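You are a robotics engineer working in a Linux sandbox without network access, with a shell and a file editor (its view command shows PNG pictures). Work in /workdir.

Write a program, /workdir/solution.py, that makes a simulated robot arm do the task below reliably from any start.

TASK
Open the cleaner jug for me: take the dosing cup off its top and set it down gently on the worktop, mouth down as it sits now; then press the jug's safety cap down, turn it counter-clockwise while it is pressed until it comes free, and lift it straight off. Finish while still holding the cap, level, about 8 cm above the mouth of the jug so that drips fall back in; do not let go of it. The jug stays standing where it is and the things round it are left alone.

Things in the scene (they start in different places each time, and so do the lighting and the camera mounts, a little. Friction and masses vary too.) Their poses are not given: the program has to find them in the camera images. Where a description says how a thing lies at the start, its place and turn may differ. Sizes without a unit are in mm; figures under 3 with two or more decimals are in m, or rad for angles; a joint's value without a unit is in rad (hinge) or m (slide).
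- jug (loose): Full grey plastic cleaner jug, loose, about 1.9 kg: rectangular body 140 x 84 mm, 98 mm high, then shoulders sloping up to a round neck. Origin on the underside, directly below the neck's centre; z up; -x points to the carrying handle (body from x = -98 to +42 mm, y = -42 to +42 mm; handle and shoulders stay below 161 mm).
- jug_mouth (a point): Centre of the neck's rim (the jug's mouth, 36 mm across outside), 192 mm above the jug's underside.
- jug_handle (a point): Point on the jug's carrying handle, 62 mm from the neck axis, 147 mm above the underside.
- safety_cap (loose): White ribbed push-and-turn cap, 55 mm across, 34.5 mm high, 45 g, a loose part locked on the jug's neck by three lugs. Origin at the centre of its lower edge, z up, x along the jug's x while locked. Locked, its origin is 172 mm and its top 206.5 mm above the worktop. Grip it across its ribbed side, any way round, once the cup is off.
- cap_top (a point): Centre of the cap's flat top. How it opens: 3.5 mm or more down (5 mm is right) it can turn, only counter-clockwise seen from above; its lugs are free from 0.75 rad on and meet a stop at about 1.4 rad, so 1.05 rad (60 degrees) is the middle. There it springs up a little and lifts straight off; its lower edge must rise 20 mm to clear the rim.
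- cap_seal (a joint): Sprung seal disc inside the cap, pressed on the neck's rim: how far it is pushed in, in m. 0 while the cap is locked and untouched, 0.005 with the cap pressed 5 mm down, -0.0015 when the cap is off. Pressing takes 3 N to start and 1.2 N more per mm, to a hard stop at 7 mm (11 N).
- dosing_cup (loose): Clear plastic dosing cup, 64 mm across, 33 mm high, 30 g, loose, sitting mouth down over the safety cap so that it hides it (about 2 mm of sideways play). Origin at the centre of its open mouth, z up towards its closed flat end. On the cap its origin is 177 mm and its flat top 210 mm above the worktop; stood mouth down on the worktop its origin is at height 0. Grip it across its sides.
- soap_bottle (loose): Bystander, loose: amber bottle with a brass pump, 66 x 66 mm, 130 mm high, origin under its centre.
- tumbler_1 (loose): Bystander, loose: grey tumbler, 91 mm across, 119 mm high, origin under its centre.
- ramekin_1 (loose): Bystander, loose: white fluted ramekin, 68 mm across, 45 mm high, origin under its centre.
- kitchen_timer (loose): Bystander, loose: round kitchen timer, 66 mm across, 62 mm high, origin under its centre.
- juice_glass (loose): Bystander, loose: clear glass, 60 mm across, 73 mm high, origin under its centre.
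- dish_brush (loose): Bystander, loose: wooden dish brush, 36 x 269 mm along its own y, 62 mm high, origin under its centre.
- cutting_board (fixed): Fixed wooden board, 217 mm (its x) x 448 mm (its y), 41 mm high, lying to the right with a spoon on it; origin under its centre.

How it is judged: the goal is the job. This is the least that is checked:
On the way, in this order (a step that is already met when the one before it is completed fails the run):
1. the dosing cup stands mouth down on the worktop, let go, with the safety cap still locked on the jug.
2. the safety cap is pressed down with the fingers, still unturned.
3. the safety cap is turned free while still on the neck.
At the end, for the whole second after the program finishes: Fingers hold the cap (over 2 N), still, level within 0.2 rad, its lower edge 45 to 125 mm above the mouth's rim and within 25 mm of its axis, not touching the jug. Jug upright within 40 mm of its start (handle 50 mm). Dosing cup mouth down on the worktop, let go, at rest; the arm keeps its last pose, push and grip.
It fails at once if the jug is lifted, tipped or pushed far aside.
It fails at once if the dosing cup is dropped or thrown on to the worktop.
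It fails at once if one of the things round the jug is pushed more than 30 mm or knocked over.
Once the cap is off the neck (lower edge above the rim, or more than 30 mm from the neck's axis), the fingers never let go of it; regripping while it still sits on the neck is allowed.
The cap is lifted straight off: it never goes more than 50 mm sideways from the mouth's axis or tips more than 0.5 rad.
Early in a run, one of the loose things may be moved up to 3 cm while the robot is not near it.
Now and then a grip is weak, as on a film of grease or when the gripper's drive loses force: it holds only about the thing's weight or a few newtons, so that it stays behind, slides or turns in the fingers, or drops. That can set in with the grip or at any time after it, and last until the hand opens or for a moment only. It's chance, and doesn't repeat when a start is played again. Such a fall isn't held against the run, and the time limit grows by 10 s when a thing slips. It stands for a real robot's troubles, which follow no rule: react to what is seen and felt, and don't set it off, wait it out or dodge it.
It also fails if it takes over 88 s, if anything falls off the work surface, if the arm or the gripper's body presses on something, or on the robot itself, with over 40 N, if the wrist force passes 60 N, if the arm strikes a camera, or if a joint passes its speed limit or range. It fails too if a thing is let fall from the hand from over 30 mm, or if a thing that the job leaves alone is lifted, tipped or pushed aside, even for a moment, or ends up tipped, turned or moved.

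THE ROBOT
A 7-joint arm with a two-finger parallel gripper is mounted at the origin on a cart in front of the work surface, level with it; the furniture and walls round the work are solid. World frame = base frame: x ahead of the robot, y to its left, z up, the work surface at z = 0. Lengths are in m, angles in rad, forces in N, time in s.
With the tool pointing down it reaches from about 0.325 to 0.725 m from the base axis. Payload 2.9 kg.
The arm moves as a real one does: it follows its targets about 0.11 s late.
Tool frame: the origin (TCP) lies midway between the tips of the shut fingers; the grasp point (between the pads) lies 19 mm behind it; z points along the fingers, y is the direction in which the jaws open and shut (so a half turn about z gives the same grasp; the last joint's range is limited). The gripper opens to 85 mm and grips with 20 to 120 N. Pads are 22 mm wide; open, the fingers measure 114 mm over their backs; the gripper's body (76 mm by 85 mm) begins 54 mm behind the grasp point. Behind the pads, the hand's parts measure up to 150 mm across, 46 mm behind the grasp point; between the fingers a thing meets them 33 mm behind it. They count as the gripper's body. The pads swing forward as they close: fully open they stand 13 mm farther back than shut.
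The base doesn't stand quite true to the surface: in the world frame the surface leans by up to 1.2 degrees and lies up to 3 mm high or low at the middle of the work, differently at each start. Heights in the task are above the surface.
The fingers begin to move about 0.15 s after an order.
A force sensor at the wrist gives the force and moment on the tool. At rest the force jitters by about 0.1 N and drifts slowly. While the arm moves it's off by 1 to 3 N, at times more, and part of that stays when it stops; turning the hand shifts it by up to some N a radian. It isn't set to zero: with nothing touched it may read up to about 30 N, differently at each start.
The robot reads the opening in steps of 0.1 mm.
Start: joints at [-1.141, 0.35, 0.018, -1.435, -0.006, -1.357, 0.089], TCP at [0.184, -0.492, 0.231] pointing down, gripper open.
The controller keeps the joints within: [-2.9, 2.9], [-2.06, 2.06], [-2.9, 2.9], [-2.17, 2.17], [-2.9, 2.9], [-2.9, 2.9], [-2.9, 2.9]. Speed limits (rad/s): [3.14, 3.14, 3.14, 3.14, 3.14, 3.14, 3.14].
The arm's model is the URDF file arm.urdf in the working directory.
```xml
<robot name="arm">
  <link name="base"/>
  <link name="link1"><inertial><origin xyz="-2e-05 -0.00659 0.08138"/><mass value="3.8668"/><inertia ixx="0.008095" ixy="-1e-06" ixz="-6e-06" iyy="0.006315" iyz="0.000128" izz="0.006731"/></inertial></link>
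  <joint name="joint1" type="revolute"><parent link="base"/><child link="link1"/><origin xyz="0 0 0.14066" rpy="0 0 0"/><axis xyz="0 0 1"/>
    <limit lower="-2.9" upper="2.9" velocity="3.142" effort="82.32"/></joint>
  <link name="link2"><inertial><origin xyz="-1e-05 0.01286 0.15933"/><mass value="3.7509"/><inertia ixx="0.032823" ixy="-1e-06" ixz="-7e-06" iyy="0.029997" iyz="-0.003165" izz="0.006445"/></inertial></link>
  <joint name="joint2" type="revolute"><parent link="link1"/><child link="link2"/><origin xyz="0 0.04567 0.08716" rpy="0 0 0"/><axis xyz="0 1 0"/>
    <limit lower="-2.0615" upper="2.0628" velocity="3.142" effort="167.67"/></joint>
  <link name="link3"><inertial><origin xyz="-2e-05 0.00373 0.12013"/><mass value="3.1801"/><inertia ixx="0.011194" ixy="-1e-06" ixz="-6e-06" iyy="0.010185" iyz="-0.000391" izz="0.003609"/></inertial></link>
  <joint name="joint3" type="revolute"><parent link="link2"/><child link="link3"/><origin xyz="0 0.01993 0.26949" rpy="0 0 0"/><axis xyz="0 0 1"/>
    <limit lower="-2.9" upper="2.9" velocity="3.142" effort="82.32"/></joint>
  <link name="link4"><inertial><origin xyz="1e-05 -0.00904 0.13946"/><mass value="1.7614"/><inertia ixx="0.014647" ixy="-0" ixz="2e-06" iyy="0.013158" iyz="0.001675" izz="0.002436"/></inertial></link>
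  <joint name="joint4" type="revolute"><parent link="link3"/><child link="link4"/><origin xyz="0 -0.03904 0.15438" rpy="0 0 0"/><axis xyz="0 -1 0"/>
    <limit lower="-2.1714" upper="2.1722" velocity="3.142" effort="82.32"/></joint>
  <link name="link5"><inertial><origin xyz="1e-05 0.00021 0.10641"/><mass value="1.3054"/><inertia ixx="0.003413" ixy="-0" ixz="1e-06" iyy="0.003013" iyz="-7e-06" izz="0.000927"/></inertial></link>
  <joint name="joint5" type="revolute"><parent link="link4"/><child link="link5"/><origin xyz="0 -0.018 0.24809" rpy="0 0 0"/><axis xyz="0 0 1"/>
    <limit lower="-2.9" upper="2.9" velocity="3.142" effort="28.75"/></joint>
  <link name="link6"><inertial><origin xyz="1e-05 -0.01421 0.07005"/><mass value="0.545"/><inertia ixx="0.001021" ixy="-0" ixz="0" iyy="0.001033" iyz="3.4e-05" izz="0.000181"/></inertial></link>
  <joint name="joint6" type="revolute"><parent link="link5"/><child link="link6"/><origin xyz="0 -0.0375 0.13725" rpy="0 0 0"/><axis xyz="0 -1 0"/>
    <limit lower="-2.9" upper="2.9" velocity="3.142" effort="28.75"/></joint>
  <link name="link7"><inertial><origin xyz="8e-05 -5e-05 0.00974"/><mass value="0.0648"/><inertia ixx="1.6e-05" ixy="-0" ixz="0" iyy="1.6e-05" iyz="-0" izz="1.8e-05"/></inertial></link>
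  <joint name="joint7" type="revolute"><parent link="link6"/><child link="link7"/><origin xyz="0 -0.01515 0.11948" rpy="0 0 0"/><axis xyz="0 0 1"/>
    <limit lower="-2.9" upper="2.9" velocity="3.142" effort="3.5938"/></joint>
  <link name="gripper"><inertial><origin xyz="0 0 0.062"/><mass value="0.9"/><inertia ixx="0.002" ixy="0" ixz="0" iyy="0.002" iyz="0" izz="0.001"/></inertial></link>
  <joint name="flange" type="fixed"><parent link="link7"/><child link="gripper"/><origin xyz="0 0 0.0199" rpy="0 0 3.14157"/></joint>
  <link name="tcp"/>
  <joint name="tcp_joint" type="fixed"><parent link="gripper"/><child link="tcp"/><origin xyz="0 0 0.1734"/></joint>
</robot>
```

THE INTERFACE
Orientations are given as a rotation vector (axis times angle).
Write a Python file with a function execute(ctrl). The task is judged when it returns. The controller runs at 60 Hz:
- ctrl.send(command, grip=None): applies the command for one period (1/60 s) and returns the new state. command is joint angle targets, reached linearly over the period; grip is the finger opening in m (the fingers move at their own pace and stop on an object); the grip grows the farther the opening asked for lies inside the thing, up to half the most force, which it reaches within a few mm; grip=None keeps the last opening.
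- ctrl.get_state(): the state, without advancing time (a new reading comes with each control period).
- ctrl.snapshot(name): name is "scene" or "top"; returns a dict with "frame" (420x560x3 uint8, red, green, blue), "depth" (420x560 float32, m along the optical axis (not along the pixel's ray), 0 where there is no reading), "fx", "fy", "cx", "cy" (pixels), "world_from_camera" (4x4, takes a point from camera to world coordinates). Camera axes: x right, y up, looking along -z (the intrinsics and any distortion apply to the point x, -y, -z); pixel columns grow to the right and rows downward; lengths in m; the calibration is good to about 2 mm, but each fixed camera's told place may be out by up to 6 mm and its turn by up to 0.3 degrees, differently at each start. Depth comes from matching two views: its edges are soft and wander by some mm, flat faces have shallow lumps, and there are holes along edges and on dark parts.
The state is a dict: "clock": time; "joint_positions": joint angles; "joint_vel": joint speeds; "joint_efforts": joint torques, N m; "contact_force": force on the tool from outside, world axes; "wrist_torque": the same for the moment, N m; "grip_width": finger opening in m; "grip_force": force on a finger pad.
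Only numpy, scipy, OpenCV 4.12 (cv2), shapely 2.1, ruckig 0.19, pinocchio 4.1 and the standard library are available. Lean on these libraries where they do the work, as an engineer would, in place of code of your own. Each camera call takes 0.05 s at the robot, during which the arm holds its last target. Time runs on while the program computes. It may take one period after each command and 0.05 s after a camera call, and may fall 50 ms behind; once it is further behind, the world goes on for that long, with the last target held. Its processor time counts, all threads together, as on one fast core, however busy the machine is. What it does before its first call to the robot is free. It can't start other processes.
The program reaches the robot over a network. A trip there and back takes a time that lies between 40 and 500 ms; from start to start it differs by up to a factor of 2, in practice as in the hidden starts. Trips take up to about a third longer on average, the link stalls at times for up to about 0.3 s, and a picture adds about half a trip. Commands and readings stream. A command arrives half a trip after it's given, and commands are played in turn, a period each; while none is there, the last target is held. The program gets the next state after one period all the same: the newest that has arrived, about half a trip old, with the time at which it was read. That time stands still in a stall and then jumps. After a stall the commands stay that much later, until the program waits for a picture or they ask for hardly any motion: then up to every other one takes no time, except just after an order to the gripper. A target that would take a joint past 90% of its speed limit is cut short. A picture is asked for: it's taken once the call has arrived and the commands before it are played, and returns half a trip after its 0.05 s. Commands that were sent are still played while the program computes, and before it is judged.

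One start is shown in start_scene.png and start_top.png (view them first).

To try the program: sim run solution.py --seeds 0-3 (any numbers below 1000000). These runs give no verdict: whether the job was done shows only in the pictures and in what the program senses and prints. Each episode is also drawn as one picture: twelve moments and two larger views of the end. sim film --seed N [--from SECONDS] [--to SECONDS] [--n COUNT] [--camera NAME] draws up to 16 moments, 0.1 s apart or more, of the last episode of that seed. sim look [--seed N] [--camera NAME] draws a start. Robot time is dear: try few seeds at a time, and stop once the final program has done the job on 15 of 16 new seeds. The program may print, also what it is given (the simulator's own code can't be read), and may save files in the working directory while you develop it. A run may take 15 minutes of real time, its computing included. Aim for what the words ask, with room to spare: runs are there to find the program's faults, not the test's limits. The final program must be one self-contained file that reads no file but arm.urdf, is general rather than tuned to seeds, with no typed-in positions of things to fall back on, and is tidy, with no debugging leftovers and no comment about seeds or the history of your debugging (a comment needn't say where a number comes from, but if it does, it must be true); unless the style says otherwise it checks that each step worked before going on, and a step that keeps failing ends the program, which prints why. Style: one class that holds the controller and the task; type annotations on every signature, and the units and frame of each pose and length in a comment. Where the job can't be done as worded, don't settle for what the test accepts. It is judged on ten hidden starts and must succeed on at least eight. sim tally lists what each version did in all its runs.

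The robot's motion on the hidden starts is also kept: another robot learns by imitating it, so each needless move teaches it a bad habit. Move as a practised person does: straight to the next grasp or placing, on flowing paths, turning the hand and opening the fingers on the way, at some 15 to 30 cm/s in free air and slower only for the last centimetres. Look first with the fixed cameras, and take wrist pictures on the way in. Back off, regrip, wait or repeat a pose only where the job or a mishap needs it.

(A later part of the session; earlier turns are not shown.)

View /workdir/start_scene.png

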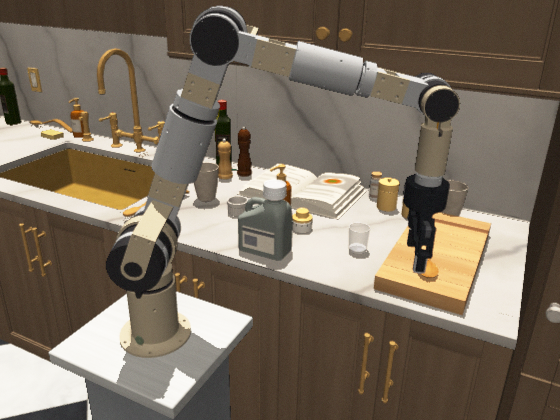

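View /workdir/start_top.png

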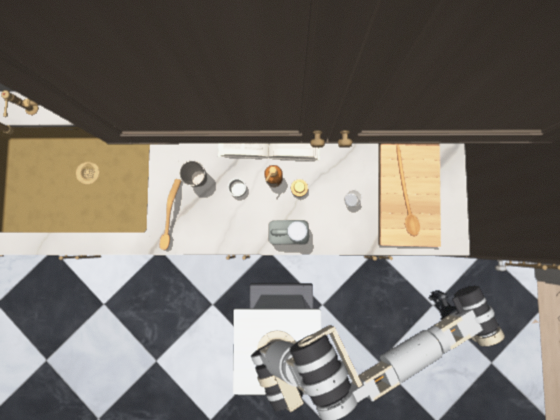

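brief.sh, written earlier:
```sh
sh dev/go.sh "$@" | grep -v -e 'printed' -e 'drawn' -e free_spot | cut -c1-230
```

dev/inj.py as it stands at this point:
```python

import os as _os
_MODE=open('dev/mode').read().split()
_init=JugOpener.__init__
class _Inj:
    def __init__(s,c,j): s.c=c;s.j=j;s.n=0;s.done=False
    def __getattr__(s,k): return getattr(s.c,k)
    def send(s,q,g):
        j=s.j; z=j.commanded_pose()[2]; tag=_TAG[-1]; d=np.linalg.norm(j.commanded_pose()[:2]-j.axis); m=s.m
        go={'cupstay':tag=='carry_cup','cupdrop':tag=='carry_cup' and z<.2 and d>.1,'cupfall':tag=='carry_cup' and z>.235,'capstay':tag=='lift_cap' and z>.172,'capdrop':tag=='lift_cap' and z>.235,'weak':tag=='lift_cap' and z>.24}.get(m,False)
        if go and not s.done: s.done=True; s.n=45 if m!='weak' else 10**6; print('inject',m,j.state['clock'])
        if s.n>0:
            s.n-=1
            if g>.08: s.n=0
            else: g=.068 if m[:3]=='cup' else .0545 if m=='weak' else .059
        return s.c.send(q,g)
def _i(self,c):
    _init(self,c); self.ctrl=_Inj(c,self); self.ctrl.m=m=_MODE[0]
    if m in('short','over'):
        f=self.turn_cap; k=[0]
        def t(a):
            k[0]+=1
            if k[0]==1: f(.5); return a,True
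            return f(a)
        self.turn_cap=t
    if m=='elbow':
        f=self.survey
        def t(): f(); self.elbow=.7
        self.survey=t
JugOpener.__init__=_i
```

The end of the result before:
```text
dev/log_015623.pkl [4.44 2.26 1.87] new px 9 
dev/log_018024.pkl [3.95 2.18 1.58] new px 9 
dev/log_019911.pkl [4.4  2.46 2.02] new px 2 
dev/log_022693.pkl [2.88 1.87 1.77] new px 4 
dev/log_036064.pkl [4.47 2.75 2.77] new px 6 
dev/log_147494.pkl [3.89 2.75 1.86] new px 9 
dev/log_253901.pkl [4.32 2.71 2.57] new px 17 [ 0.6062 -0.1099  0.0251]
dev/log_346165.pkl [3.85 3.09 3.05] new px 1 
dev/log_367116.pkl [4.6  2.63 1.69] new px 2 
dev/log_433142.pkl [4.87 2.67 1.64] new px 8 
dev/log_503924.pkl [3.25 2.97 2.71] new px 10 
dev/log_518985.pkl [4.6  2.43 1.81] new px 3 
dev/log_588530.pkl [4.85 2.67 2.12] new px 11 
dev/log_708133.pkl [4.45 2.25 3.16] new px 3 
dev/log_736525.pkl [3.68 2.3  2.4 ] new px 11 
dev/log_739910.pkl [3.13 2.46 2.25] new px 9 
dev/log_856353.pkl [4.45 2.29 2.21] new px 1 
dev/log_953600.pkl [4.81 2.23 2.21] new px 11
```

```bash
cd /workdir; python3 - <<'E'
s=open('dev/inj.py').read()
s=s.replace("JugOpener.__init__=_i","""    if m=='nudge':
        f=self.survey
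        def t(): f(); self.axis=self.axis+[-.028,.011]
        self.survey=t
JugOpener.__init__=_i""")
open('dev/inj.py','w').write(s)
E
sed -i 's/ -e sight_ -e survey//' dev/brief.sh
for m in "nudge 19" "elbow 27"; do set -- $m; echo $1 > dev/mode; echo == $1; sh dev/brief.sh $2 dev/inj.py; done; ls -t pics | head -1
```

```text
== nudge
seed 19: ran (20.79 s, 0.12 s of it while the program computed)
  peaks (forces smoothed over 0.04 s; joint_speed as a share of its limit): {'wrist_N': 10.96, 'joint_speed': 0.61}
     0.00- 0.31 survey  axis [500.8  37.4] shift [11.5  5. ]
     3.36- 3.36 sight_neck True axis [501.7  38.4] shift [11.5  5. ]
     3.36- 3.36 sight_hand  axis [504.6  33.6] shift [14.4  0.1]
     3.36- 5.59 grasp held pose [504.7  33.6 178.3   2.1] F [-0.13  0.44  3.36 -0.  ] w 63.0 gf 65 axis [504.6  33.6] shift [14.4  0.1]
     5.77- 9.95 carry_cup True pose [475.3 196.    1.5   0.5] F [-0.13 -0.69  0.28 -0.  ] w 73.4 gf 0
    12.07-12.07 sight_neck True axis [504.6  33.6] shift [14.4  0.1]
    12.07-14.56 grasp held pose [499.   30.6 174.3   0.5] F [-0.    1.16  2.89  0.  ] w 53.5 gf 62 axis [504.6  33.6] shift [14.4  0.1]
    14.56-15.61 press_cap True pose [499.1  30.5 169.2   0.5] F [-2.14  2.07  9.19  0.01] w 53.5 gf 63
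    15.61-17.12 turn_cap (1.08, True) pose [499.5  30.5 169.1   1.6] F [-1.32  2.17  9.19 -0.01] w 53.5 gf 63
    19.27-19.45 cap_slide 0.0007454968422248937 
    17.12-19.45 lift_cap held pose [499.   30.5 274.3   1.6] F [0.53 0.02 0.22 0.04] w 53.5 gf 63
    Done: the cup stands on the worktop and the cap is held over the mouth.
    log 679214 end 19.275
      close_on lat 4.2 z -0.2..4.0;  carry_cup lat 1.7 z -2.9..11.7;  release lat 1.1 z -0.3..11.7;  press_cap lat 3.0 z 2.6..9.2;  turn_cap lat 3.1 z 8.7..9.6;  lift_cap lat 3.1 z -1.0..9.4;
1 run
== elbow
seed 27: ran (19.77 s, 0.09 s of it while the program computed)
  peaks (forces smoothed over 0.04 s; joint_speed as a share of its limit): {'wrist_N': 18.17, 'joint_speed': 0.59}
     0.00- 0.33 survey  axis [ 509.6 -156.5] shift [ 4.2 -4.1]
     2.85- 2.85 sight_neck True axis [ 509.6 -156.5] shift [ 4.2 -4.1]
     2.85- 2.85 sight_hand  axis [ 508.5 -153.9] shift [ 3.1 -1.5]
     2.85- 4.80 grasp held pose [ 508.6 -153.9  178.2    1.9] F [ 0.02  0.24  2.92 -0.  ] w 62.9 gf 65 axis [ 508.5 -153.9] shift [ 3.1 -1.5]
     5.00- 9.07 carry_cup True pose [444.9  20.1   2.7   0.4] F [-1.21 -0.56  1.6   0.  ] w 74.3 gf 0
    11.28-11.28 sight_neck True axis [ 508.7 -154.2] shift [ 3.1 -1.5]
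    11.28-13.93 grasp held pose [ 507.4 -155.9  172.6    0.4] F [ 0.47 -0.68  5.36 -0.04] w 53.4 gf 62 axis [ 508.7 -154.2] shift [ 3.1 -1.5]
    13.93-14.59 press_cap True pose [ 507.5 -155.9  167.7    0.4] F [-2.1   0.15 13.33 -0.02] w 53.4 gf 63
    14.59-16.11 turn_cap (1.08, True) pose [ 507.6 -155.6  167.6    1.4] F [-3.15  0.47 15.25 -0.12] w 53.4 gf 63
    18.24-18.43 cap_slide 0.0017602302794008254 
    16.11-18.43 lift_cap held pose [ 506.9 -153.9  272.2    1.5] F [ 0.19  0.29 -0.34 -0.  ] w 53.4 gf 63
    Done: the cup stands on the worktop and the cap is held over the mouth.
    log 742989 end 18.2417
      close_on lat 3.1 z -0.1..5.6;  carry_cup lat 3.8 z -1.8..18.6;  release lat 3.8 z 0.2..18.5;  press_cap lat 2.1 z 5.3..13.3;  turn_cap lat 3.4 z 13.4..15.8;  lift_cap lat 3.6 z -2.1..16.3;
1 run
film_54_27.png
```

```bash
cd /workdir; sim run solution.py --seeds 100-107 | grep -v -e printed: -e drawn
cat > dev/mont.py <<'E'
import cv2,glob,sys,numpy as np,os
T=[]
for sd in range(int(sys.argv[1]),int(sys.argv[2])+1):
    im=cv2.imread(max(glob.glob('pics/film_*_%d.png'%sd),key=os.path.getmtime))
    a=cv2.resize(im[0:225,0:300],(600,450),interpolation=cv2.INTER_CUBIC)[120:310,170:470]; b=im[675:,600:][120:310,170:470]; c=im[675:,:600][130:320,130:430]
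    t=cv2.resize(np.hstack([a,b,c]),None,fx=1.1,fy=1.1,interpolation=cv2.INTER_CUBIC); t=np.clip(t*1.35,0,255).astype('u1'); cv2.putText(t,str(sd),(4,18),0,.6,(0,255,255),2); T.append(t)
cv2.imwrite('dev/z.png',np.vstack([np.hstack(T[i:i+2]) for i in range(0,len(T),2)]))
E
python3 dev/mont.py 100 107
```

View /workdir/dev/z.png

```text
seed 100: ran (23.41 s, 0.07 s of it while the program computed)
  peaks (forces smoothed over 0.04 s; joint_speed as a share of its limit): {'wrist_N': 9.81, 'joint_speed': 0.6}
    Taking a new grip on the cap.
    Done: the cup stands on the worktop and the cap is held over the mouth.
seed 101: ran (20.12 s, 0.07 s of it while the program computed)
  peaks (forces smoothed over 0.04 s; joint_speed as a share of its limit): {'wrist_N': 13.0, 'joint_speed': 0.4}
    Done: the cup stands on the worktop and the cap is held over the mouth.
seed 102: ran (20.0 s, 0.11 s of it while the program computed)
  peaks (forces smoothed over 0.04 s; joint_speed as a share of its limit): {'wrist_N': 15.33, 'joint_speed': 0.58}
    Done: the cup stands on the worktop and the cap is held over the mouth.
seed 103: ran (20.47 s, 0.07 s of it while the program computed)
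  peaks (forces smoothed over 0.04 s; joint_speed as a share of its limit): {'wrist_N': 11.62, 'joint_speed': 0.41}
    Done: the cup stands on the worktop and the cap is held over the mouth.
seed 104: ran (26.69 s, 0.06 s of it while the program computed)
  peaks (forces smoothed over 0.04 s; joint_speed as a share of its limit): {'wrist_N': 16.13, 'joint_speed': 0.62}
    Taking a new grip on the cap.
    Done: the cup stands on the worktop and the cap is held over the mouth.
seed 105: ran (21.44 s, 0.08 s of it while the program computed)
  peaks (forces smoothed over 0.04 s; joint_speed as a share of its limit): {'wrist_N': 10.38, 'joint_speed': 0.6}
    Done: the cup stands on the worktop and the cap is held over the mouth.
seed 106: ran (19.86 s, 0.07 s of it while the program computed)
  peaks (forces smoothed over 0.04 s; joint_speed as a share of its limit): {'wrist_N': 28.28, 'joint_speed': 0.69}
    Done: the cup stands on the worktop and the cap is held over the mouth.
seed 107: ran (22.52 s, 0.08 s of it while the program computed)
  peaks (forces smoothed over 0.04 s; joint_speed as a share of its limit): {'wrist_N': 12.07, 'joint_speed': 0.62}
    Done: the cup stands on the worktop and the cap is held over the mouth.
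8 run
```

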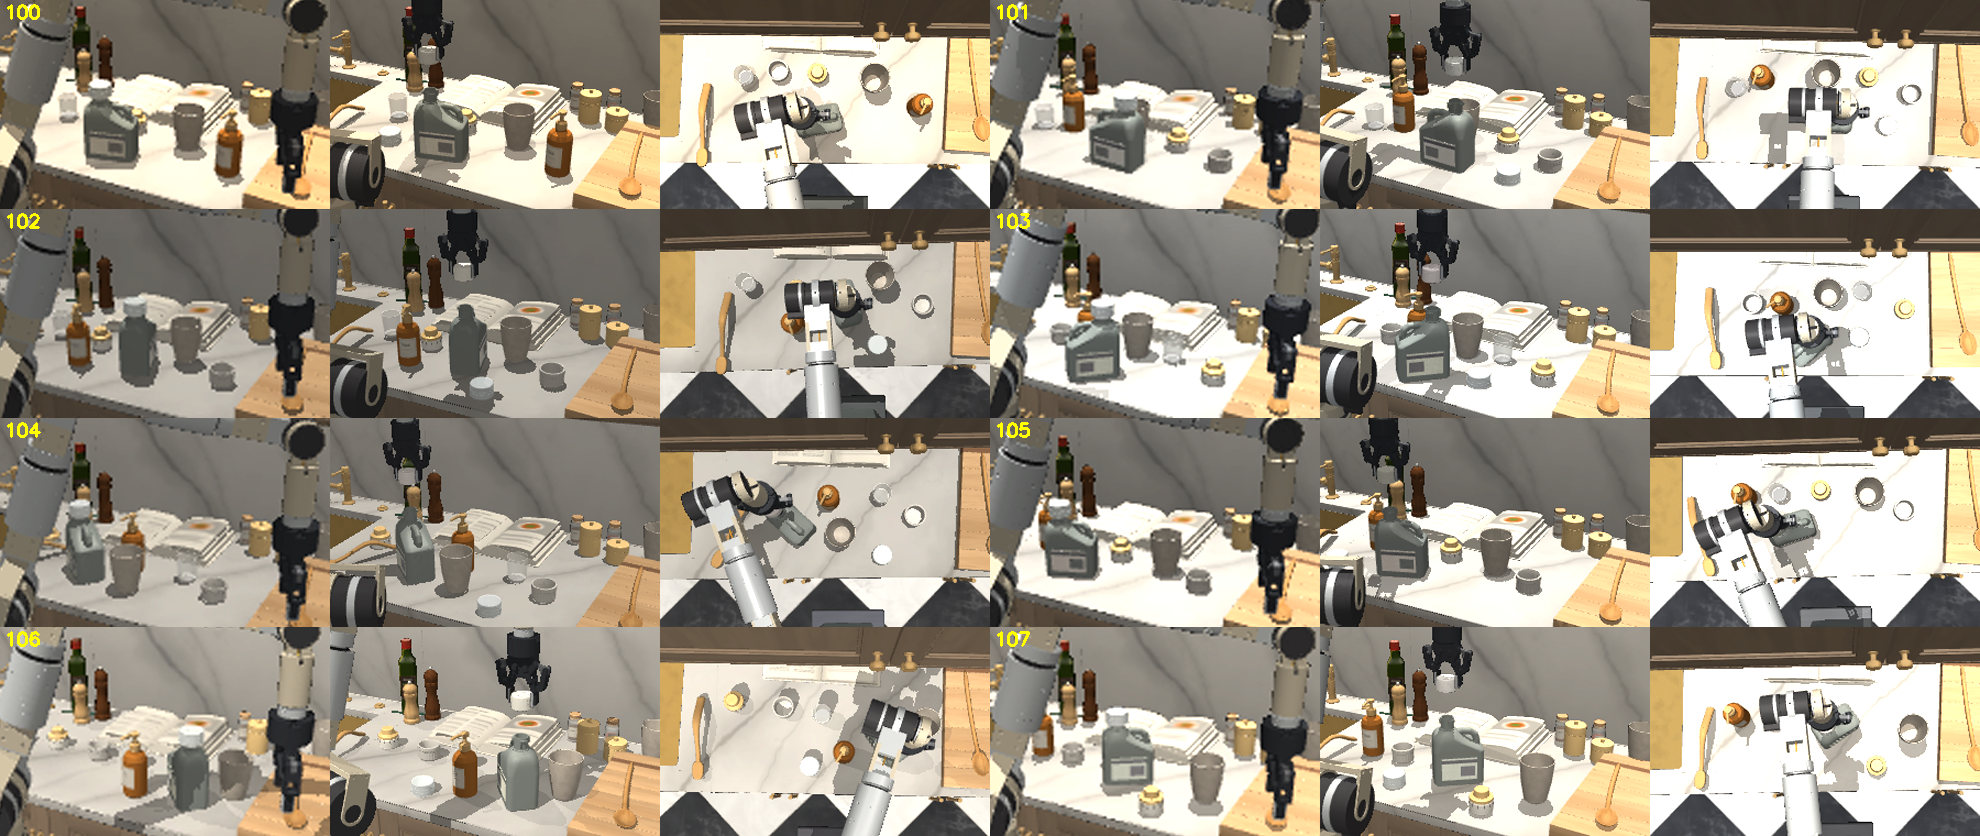

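```bash
cd /workdir; sim run solution.py --seeds 108-115 | grep -v -e printed: -e drawn; python3 dev/mont.py 108 115; sim film --seed 105 --from 8.5 --to 13 --n 4 --camera top
```

View /workdir/dev/z.png

```text
seed 108: ran (18.74 s, 0.07 s of it while the program computed)
  peaks (forces smoothed over 0.04 s; joint_speed as a share of its limit): {'wrist_N': 13.2, 'joint_speed': 0.62}
    Done: the cup stands on the worktop and the cap is held over the mouth.
seed 109: ran (21.16 s, 0.06 s of it while the program computed)
  peaks (forces smoothed over 0.04 s; joint_speed as a share of its limit): {'wrist_N': 25.23, 'joint_speed': 0.5}
    Done: the cup stands on the worktop and the cap is held over the mouth.
seed 110: ran (23.49 s, 0.07 s of it while the program computed)
  peaks (forces smoothed over 0.04 s; joint_speed as a share of its limit): {'wrist_N': 26.28, 'joint_speed': 0.53}
    Taking a new grip on the cap.
    Done: the cup stands on the worktop and the cap is held over the mouth.
seed 111: ran (23.91 s, 0.09 s of it while the program computed)
  peaks (forces smoothed over 0.04 s; joint_speed as a share of its limit): {'wrist_N': 16.24, 'joint_speed': 0.63}
    Taking a new grip on the cap.
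    Done: the cup stands on the worktop and the cap is held over the mouth.
seed 112: ran (21.13 s, 0.07 s of it while the program computed)
  peaks (forces smoothed over 0.04 s; joint_speed as a share of its limit): {'wrist_N': 12.98, 'joint_speed': 0.61}
    Done: the cup stands on the worktop and the cap is held over the mouth.
seed 113: ran (20.61 s, 0.07 s of it while the program computed)
  peaks (forces smoothed over 0.04 s; joint_speed as a share of its limit): {'wrist_N': 12.35, 'joint_speed': 0.62}
    Done: the cup stands on the worktop and the cap is held over the mouth.
seed 114: ran (20.85 s, 0.09 s of it while the program computed)
  peaks (forces smoothed over 0.04 s; joint_speed as a share of its limit): {'wrist_N': 19.89, 'joint_speed': 0.62}
    Done: the cup stands on the worktop and the cap is held over the mouth.
seed 115: ran (20.11 s, 0.08 s of it while the program computed)
  peaks (forces smoothed over 0.04 s; joint_speed as a share of its limit): {'wrist_N': 12.07, 'joint_speed': 0.6}
    Done: the cup stands on the worktop and the cap is held over the mouth.
8 run
picture: /workdir/pics/part_2_105.png
```

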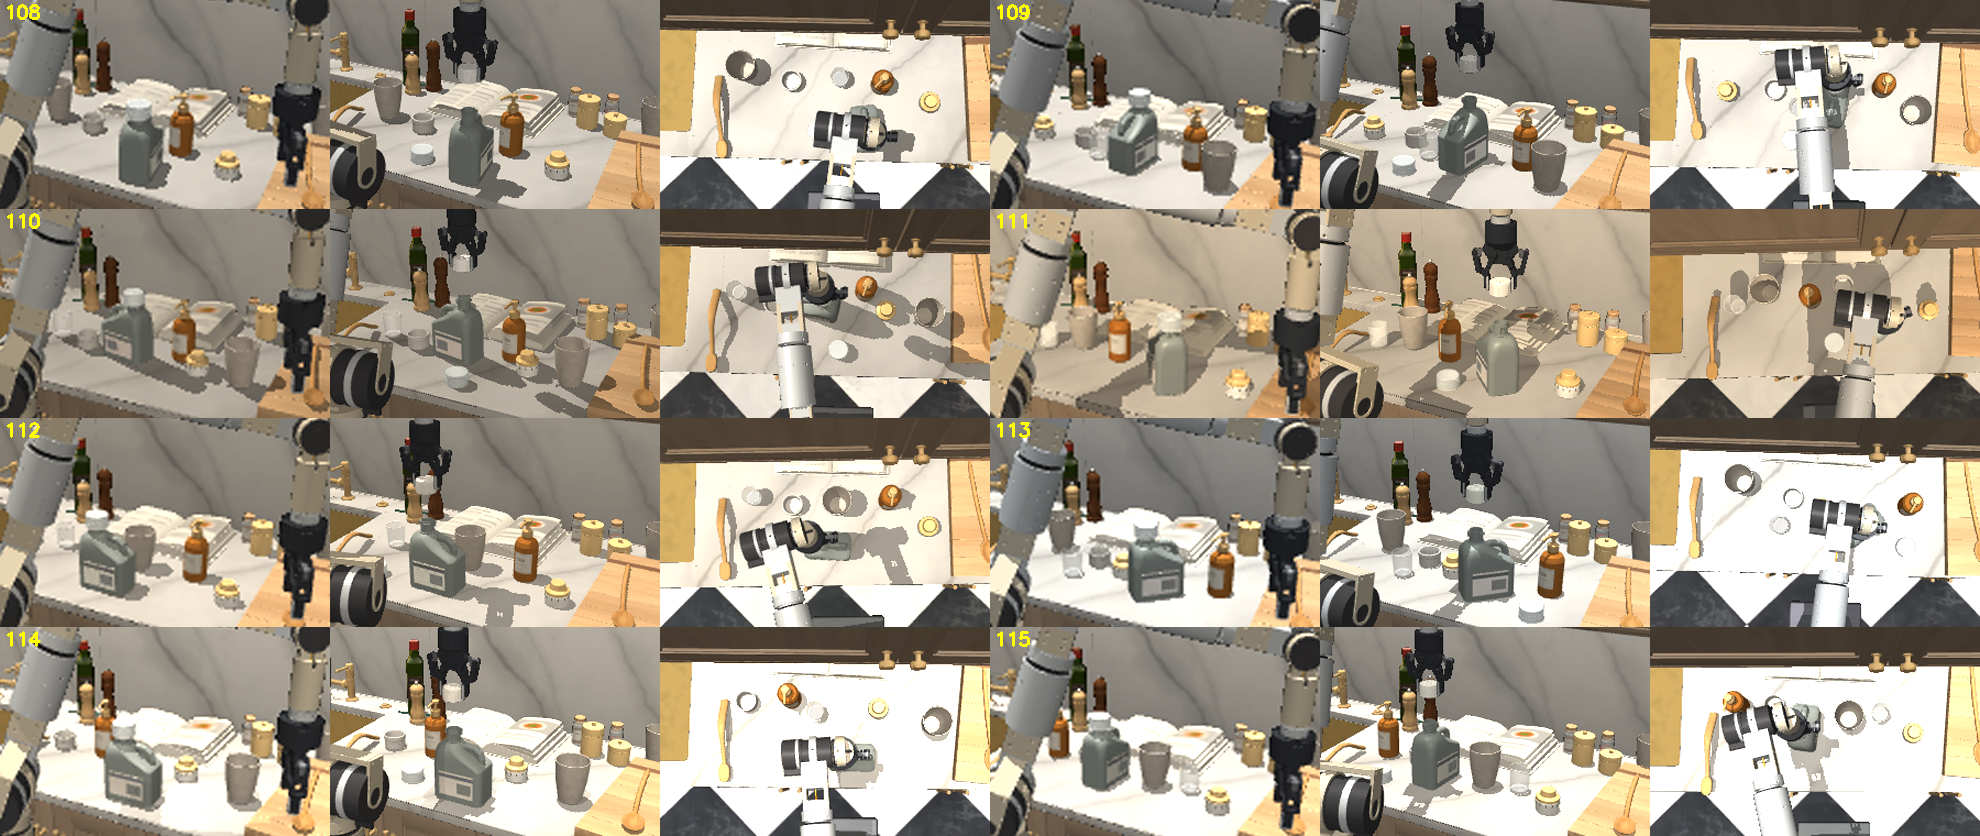

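```bash
cd /workdir; python3 - <<'E'
import subprocess,cv2,numpy as np,glob,os
R=[]
for sd in (105,112,115):
    row=[]
    for cam in ('scene','top'):
        p=subprocess.run(f'sim film --seed {sd} --from 9.5 --to 13 --n 4 --camera {cam}',shell=True,capture_output=True,text=True).stdout.split()[-1]
        im=cv2.imread(p); h,w=im.shape[0]//2,im.shape[1]//2
        for (i,j) in ((0,0),(0,1),(1,0)):
            t=cv2.resize(im[i*h:(i+1)*h,j*w:(j+1)*w],(600,450)); row.append(cv2.resize(t[140:310,140:310] if cam=='scene' else t[150:320,140:310],(280,280),interpolation=cv2.INTER_CUBIC))
    im=cv2.imread(max(glob.glob('pics/film_*_%d.png'%sd),key=os.path.getmtime)); row.append(cv2.resize(im[675:,600:][130:250,200:320],(280,280),interpolation=cv2.INTER_CUBIC))
    R.append(np.hstack(row))
cv2.imwrite('dev/z.png',np.clip(np.vstack(R)*1.15,0,255).astype('u1'))
E
sim tally | tail -8; grep -n -i -e seed -e todo -e debug solution.py; python3 -m pyflakes solution.py 2>&1 | head -3
```

View /workdir/dev/z.png

```text
version 5, dev/rec.py: 4 runs, on seeds 2-5; peak wrist force 21 N, highest fall 0 mm, largest shift of a thing to be left alone 1 mm
version 6, dev/cap.py: 24 runs, on seeds 10-33; peak wrist force 1 N, highest fall 0 mm, largest shift of a thing to be left alone 0 mm
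version 7, dev/rec.py: 5 runs, on seeds 14,16,20,22-23; peak wrist force 29 N, highest fall 0 mm, largest shift of a thing to be left alone 9 mm
version 8, dev/rec.py: 1 runs, on seeds 22; peak wrist force 13 N, highest fall 0 mm, largest shift of a thing to be left alone 0 mm
version 9, dev/rec.py: 4 runs, on seeds 10-13; peak wrist force 24 N, highest fall 0 mm, largest shift of a thing to be left alone 21 mm
version 10, dev/rec.py: 4 runs, on seeds 10,15,17-18; peak wrist force 14 N, highest fall 684 mm, largest shift of a thing to be left alone 2 mm
version 11, dev/rec.py: 2 runs, on seeds 19,27; peak wrist force 18 N, highest fall 0 mm, largest shift of a thing to be left alone 0 mm
version 12, solution.py as it stands: 16 runs, on seeds 100-115; peak wrist force 28 N, highest fall 0 mm, largest shift of a thing to be left alone 9 mm
```

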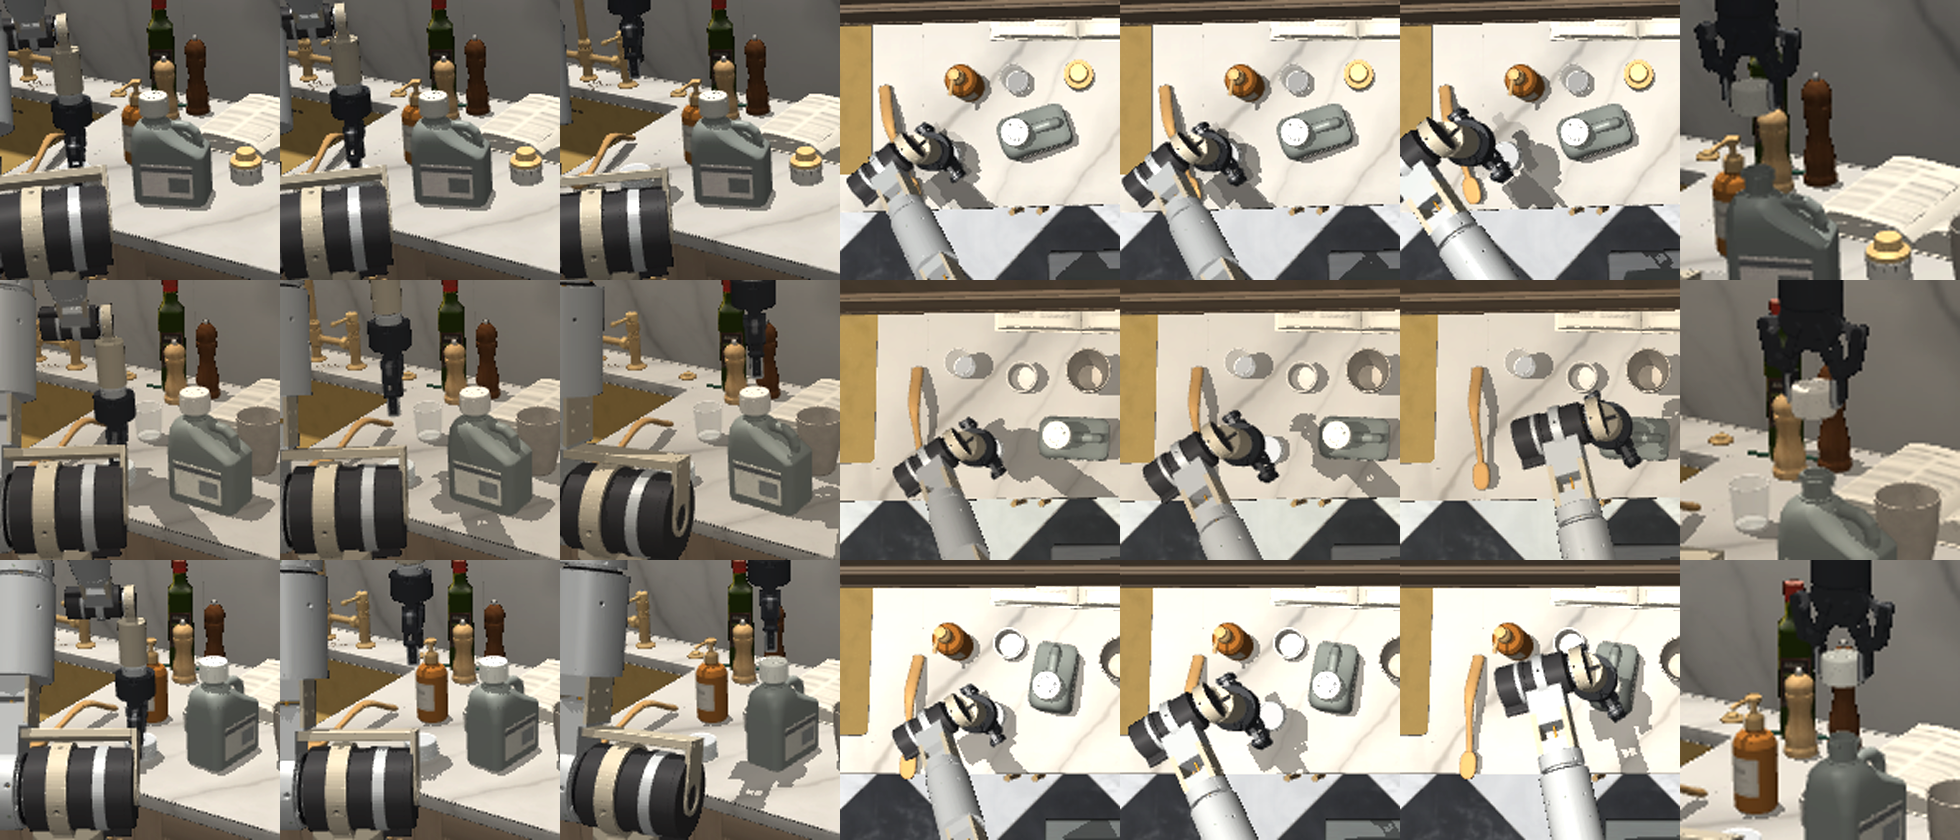

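```bash
cd /workdir; sim tally solution.py; sim tally | head -5; cat > dev/diff.py <<'E'
import subprocess,cv2,numpy as np,glob,os,sys
T=[]
for sd in range(100,116):
    fr=[]
    for a,b in ((0,0.1),(17.5,60)):
        p=subprocess.run(f'sim film --seed {sd} --from {a} --to {b} --n 2',shell=True,capture_output=True,text=True).stdout.split()[-1]
        im=cv2.imread(p); w=im.shape[1]//2; fr.append(im[:,:w] if a==0 else im[:,w:2*w])
    g=[cv2.cvtColor(cv2.resize(f,(600,450)),cv2.COLOR_BGR2GRAY)[150:310,170:440] for f in fr]
    t=cv2.resize(np.dstack([g[1],g[1],g[0]]),None,fx=1.8,fy=1.8,interpolation=cv2.INTER_CUBIC); cv2.putText(t,str(sd),(4,18),0,.6,(0,255,255),2); T.append(t)
print(im.shape)
cv2.imwrite('dev/z.png',np.clip(np.vstack([np.hstack(T[i:i+4]) for i in range(0,16,4)])*1.2,0,255).astype('u1'))
E
python3 dev/diff.py
```

View /workdir/dev/z.png

```text
version 1, dev/cap.py: 4 runs, on seeds 0-3; peak wrist force 1 N, highest fall 0 mm, largest shift of a thing to be left alone 0 mm
version 2, dev/exp1.py: 1 runs, on seeds 1; peak wrist force 48 N, highest fall 4 mm, largest shift of a thing to be left alone 119 mm
version 3, dev/rec.py: 3 runs, on seeds 0-2; peak wrist force 34 N, highest fall 0 mm, largest shift of a thing to be left alone 175 mm
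version 4, dev/rec.py: 2 runs, on seeds 0-1; peak wrist force 20 N, highest fall 0 mm, largest shift of a thing to be left alone 0 mm
version 5, dev/rec.py: 4 runs, on seeds 2-5; peak wrist force 21 N, highest fall 0 mm, largest shift of a thing to be left alone 1 mm
version 6, dev/cap.py: 24 runs, on seeds 10-33; peak wrist force 1 N, highest fall 0 mm, largest shift of a thing to be left alone 0 mm
version 7, dev/rec.py: 5 runs, on seeds 14,16,20,22-23; peak wrist force 29 N, highest fall 0 mm, largest shift of a thing to be left alone 9 mm
version 8, dev/rec.py: 1 runs, on seeds 22; peak wrist force 13 N, highest fall 0 mm, largest shift of a thing to be left alone 0 mm
version 9, dev/rec.py: 4 runs, on seeds 10-13; peak wrist force 24 N, highest fall 0 mm, largest shift of a thing to be left alone 21 mm
version 10, dev/rec.py: 4 runs, on seeds 10,15,17-18; peak wrist force 14 N, highest fall 684 mm, largest shift of a thing to be left alone 2 mm
version 11, dev/rec.py: 2 runs, on seeds 19,27; peak wrist force 18 N, highest fall 0 mm, largest shift of a thing to be left alone 0 mm
version 12, solution.py as it stands: 16 runs, on seeds 100-115; peak wrist force 28 N, highest fall 0 mm, largest shift of a thing to be left alone 9 mm
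version 1, dev/cap.py: 4 runs, on seeds 0-3; peak wrist force 1 N, highest fall 0 mm, largest shift of a thing to be left alone 0 mm
version 2, dev/exp1.py: 1 runs, on seeds 1; peak wrist force 48 N, highest fall 4 mm, largest shift of a thing to be left alone 119 mm
version 3, dev/rec.py: 3 runs, on seeds 0-2; peak wrist force 34 N, highest fall 0 mm, largest shift of a thing to be left alone 175 mm
version 4, dev/rec.py: 2 runs, on seeds 0-1; peak wrist force 20 N, highest fall 0 mm, largest shift of a thing to be left alone 0 mm
version 5, dev/rec.py: 4 runs, on seeds 2-5; peak wrist force 21 N, highest fall 0 mm, largest shift of a thing to be left alone 1 mm
(450, 1200, 3)
```

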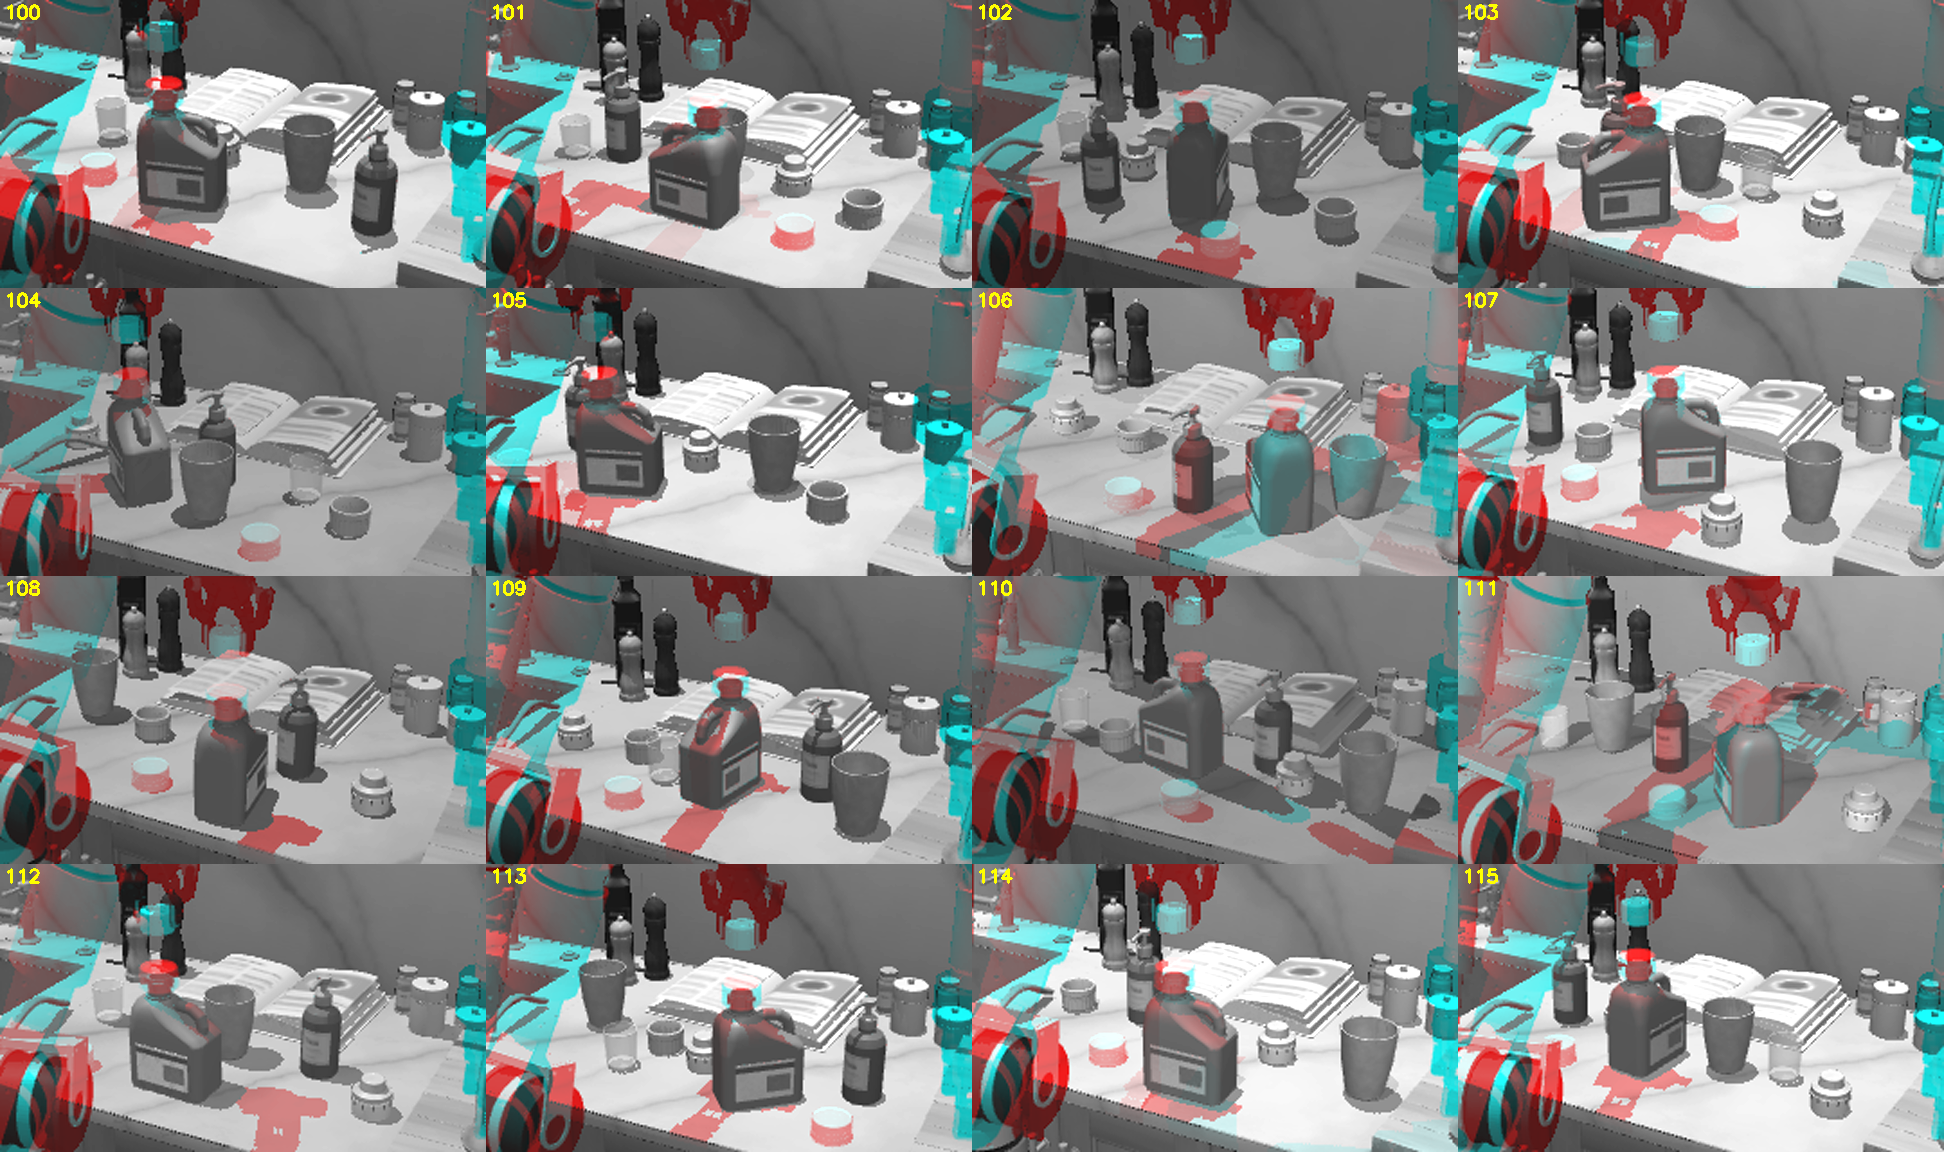

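```bash
cd /workdir; sh dev/brief.sh 107; sim tally | tail -1;  sh dev/brief.sh 111; sim tally | tail -1
```

```text
seed 107: ran (19.3 s, 0.07 s of it while the program computed)
  peaks (forces smoothed over 0.04 s; joint_speed as a share of its limit): {'wrist_N': 12.12, 'joint_speed': 0.62}
     0.00- 0.26 survey  axis [542.5   2.5] shift [8.  3.7]
     3.26- 3.26 sight_neck True axis [542.7   2.1] shift [8.  3.7]
     3.26- 3.26 sight_hand  axis [542.2   3.1] shift [7.5 4.7]
     3.26- 5.06 grasp held pose [542.1   3.2 178.2   2. ] F [-0.67 -0.07  3.31 -0.01] w 62.8 gf 65 axis [542.2   3.1] shift [7.5 4.7]
     5.21- 8.79 carry_cup True pose [452.6 131.8   2.7   1.3] F [ 0.55 -0.02  0.92  0.  ] w 73.2 gf 0
    10.86-10.86 sight_neck True axis [542.3   2.8] shift [7.5 4.7]
    10.86-13.31 grasp held pose [544.    3.5 173.4   0.5] F [1.48 0.41 5.1  0.01] w 53.3 gf 62 axis [542.3   2.8] shift [7.5 4.7]
    13.31-13.96 press_cap True pose [544.    3.5 169.1   0.5] F [-2.39  0.25 10.28  0.  ] w 53.3 gf 63
    13.96-15.47 turn_cap (1.08, True) pose [546.4   5.7 169.2   1.5] F [ 2.02  0.56 10.1  -0.1 ] w 53.3 gf 63
    17.82-17.97 cap_slide 0.003727419166090611 
    15.47-17.97 lift_cap held pose [543.3   2.9 273.6   1.6] F [ 0.29 -0.31 -0.43 -0.04] w 53.3 gf 63
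    Done: the cup stands on the worktop and the cap is held over the mouth.
    log 316386 end 17.825
      close_on lat 2.4 z -0.3..5.6;  carry_cup lat 2.6 z -2.2..12.9;  release lat 2.4 z 0.4..12.9;  press_cap lat 2.4 z 4.9..10.3;  turn_cap lat 2.9 z 9.4..10.4;  lift_cap lat 4.6 z -2.0..10.6;
1 run
version 13, dev/rec.py: 1 runs, on seeds 107; peak wrist force 12 N, highest fall 0 mm, largest shift of a thing to be left alone 0 mm
seed 111: ran (19.77 s)
  peaks (forces smoothed over 0.04 s; joint_speed as a share of its limit): {'wrist_N': 17.76, 'joint_speed': 0.63}
     0.00- 0.34 survey  axis [ 498.2 -136.2] shift [-8.3 -5. ]
     2.83- 2.83 sight_neck True axis [ 498.  -135.6] shift [-8.3 -5. ]
     2.83- 2.83 sight_hand  axis [ 497.3 -134. ] shift [-9.  -3.4]
     2.83- 4.83 grasp held pose [ 497.3 -134.   178.2    2. ] F [-0.34  0.41  3.36  0.01] w 62.6 gf 65 axis [ 497.3 -134. ] shift [-9.  -3.4]
     5.14- 9.07 carry_cup True pose [452.6  -0.5   1.9   0.8] F [ 0.15 -0.22  2.01  0.  ] w 75.3 gf 0
    11.12-11.12 sight_neck True axis [ 497.4 -134.3] shift [-9.  -3.4]
    11.12-13.62 grasp held pose [ 499.4 -132.9  172.4    0.4] F [-0.28  0.74  5.77  0.  ] w 53.5 gf 56 axis [ 497.4 -134.3] shift [-9.  -3.4]
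    13.62-14.31 press_cap True pose [ 499.4 -132.9  167.5    0.4] F [-4.11  1.86 14.23 -0.01] w 53.4 gf 63
    14.31-15.82 turn_cap (1.08, True) pose [ 501.1 -132.9  167.4    1.4] F [ 0.99  1.28 17.5  -0.06] w 53.4 gf 63
    18.23-18.42 cap_slide 0.004273921360636665 
    15.82-18.42 lift_cap held pose [ 499.  -134.   272.3    1.5] F [-0.    0.45 -0.22  0.01] w 53.3 gf 63
    Done: the cup stands on the worktop and the cap is held over the mouth.
    log 373286 end 18.225
      close_on lat 2.0 z 0.1..5.8;  carry_cup lat 3.2 z -2.0..15.6;  release lat 2.6 z 0.3..15.6;  press_cap lat 4.5 z 5.7..14.2;  turn_cap lat 4.6 z 14.5..17.9;  lift_cap lat 4.6 z -2.8..17.9;
1 run
version 13, dev/rec.py: 2 runs, on seeds 107,111; peak wrist force 18 N, highest fall 0 mm, largest shift of a thing to be left alone 0 mm
```

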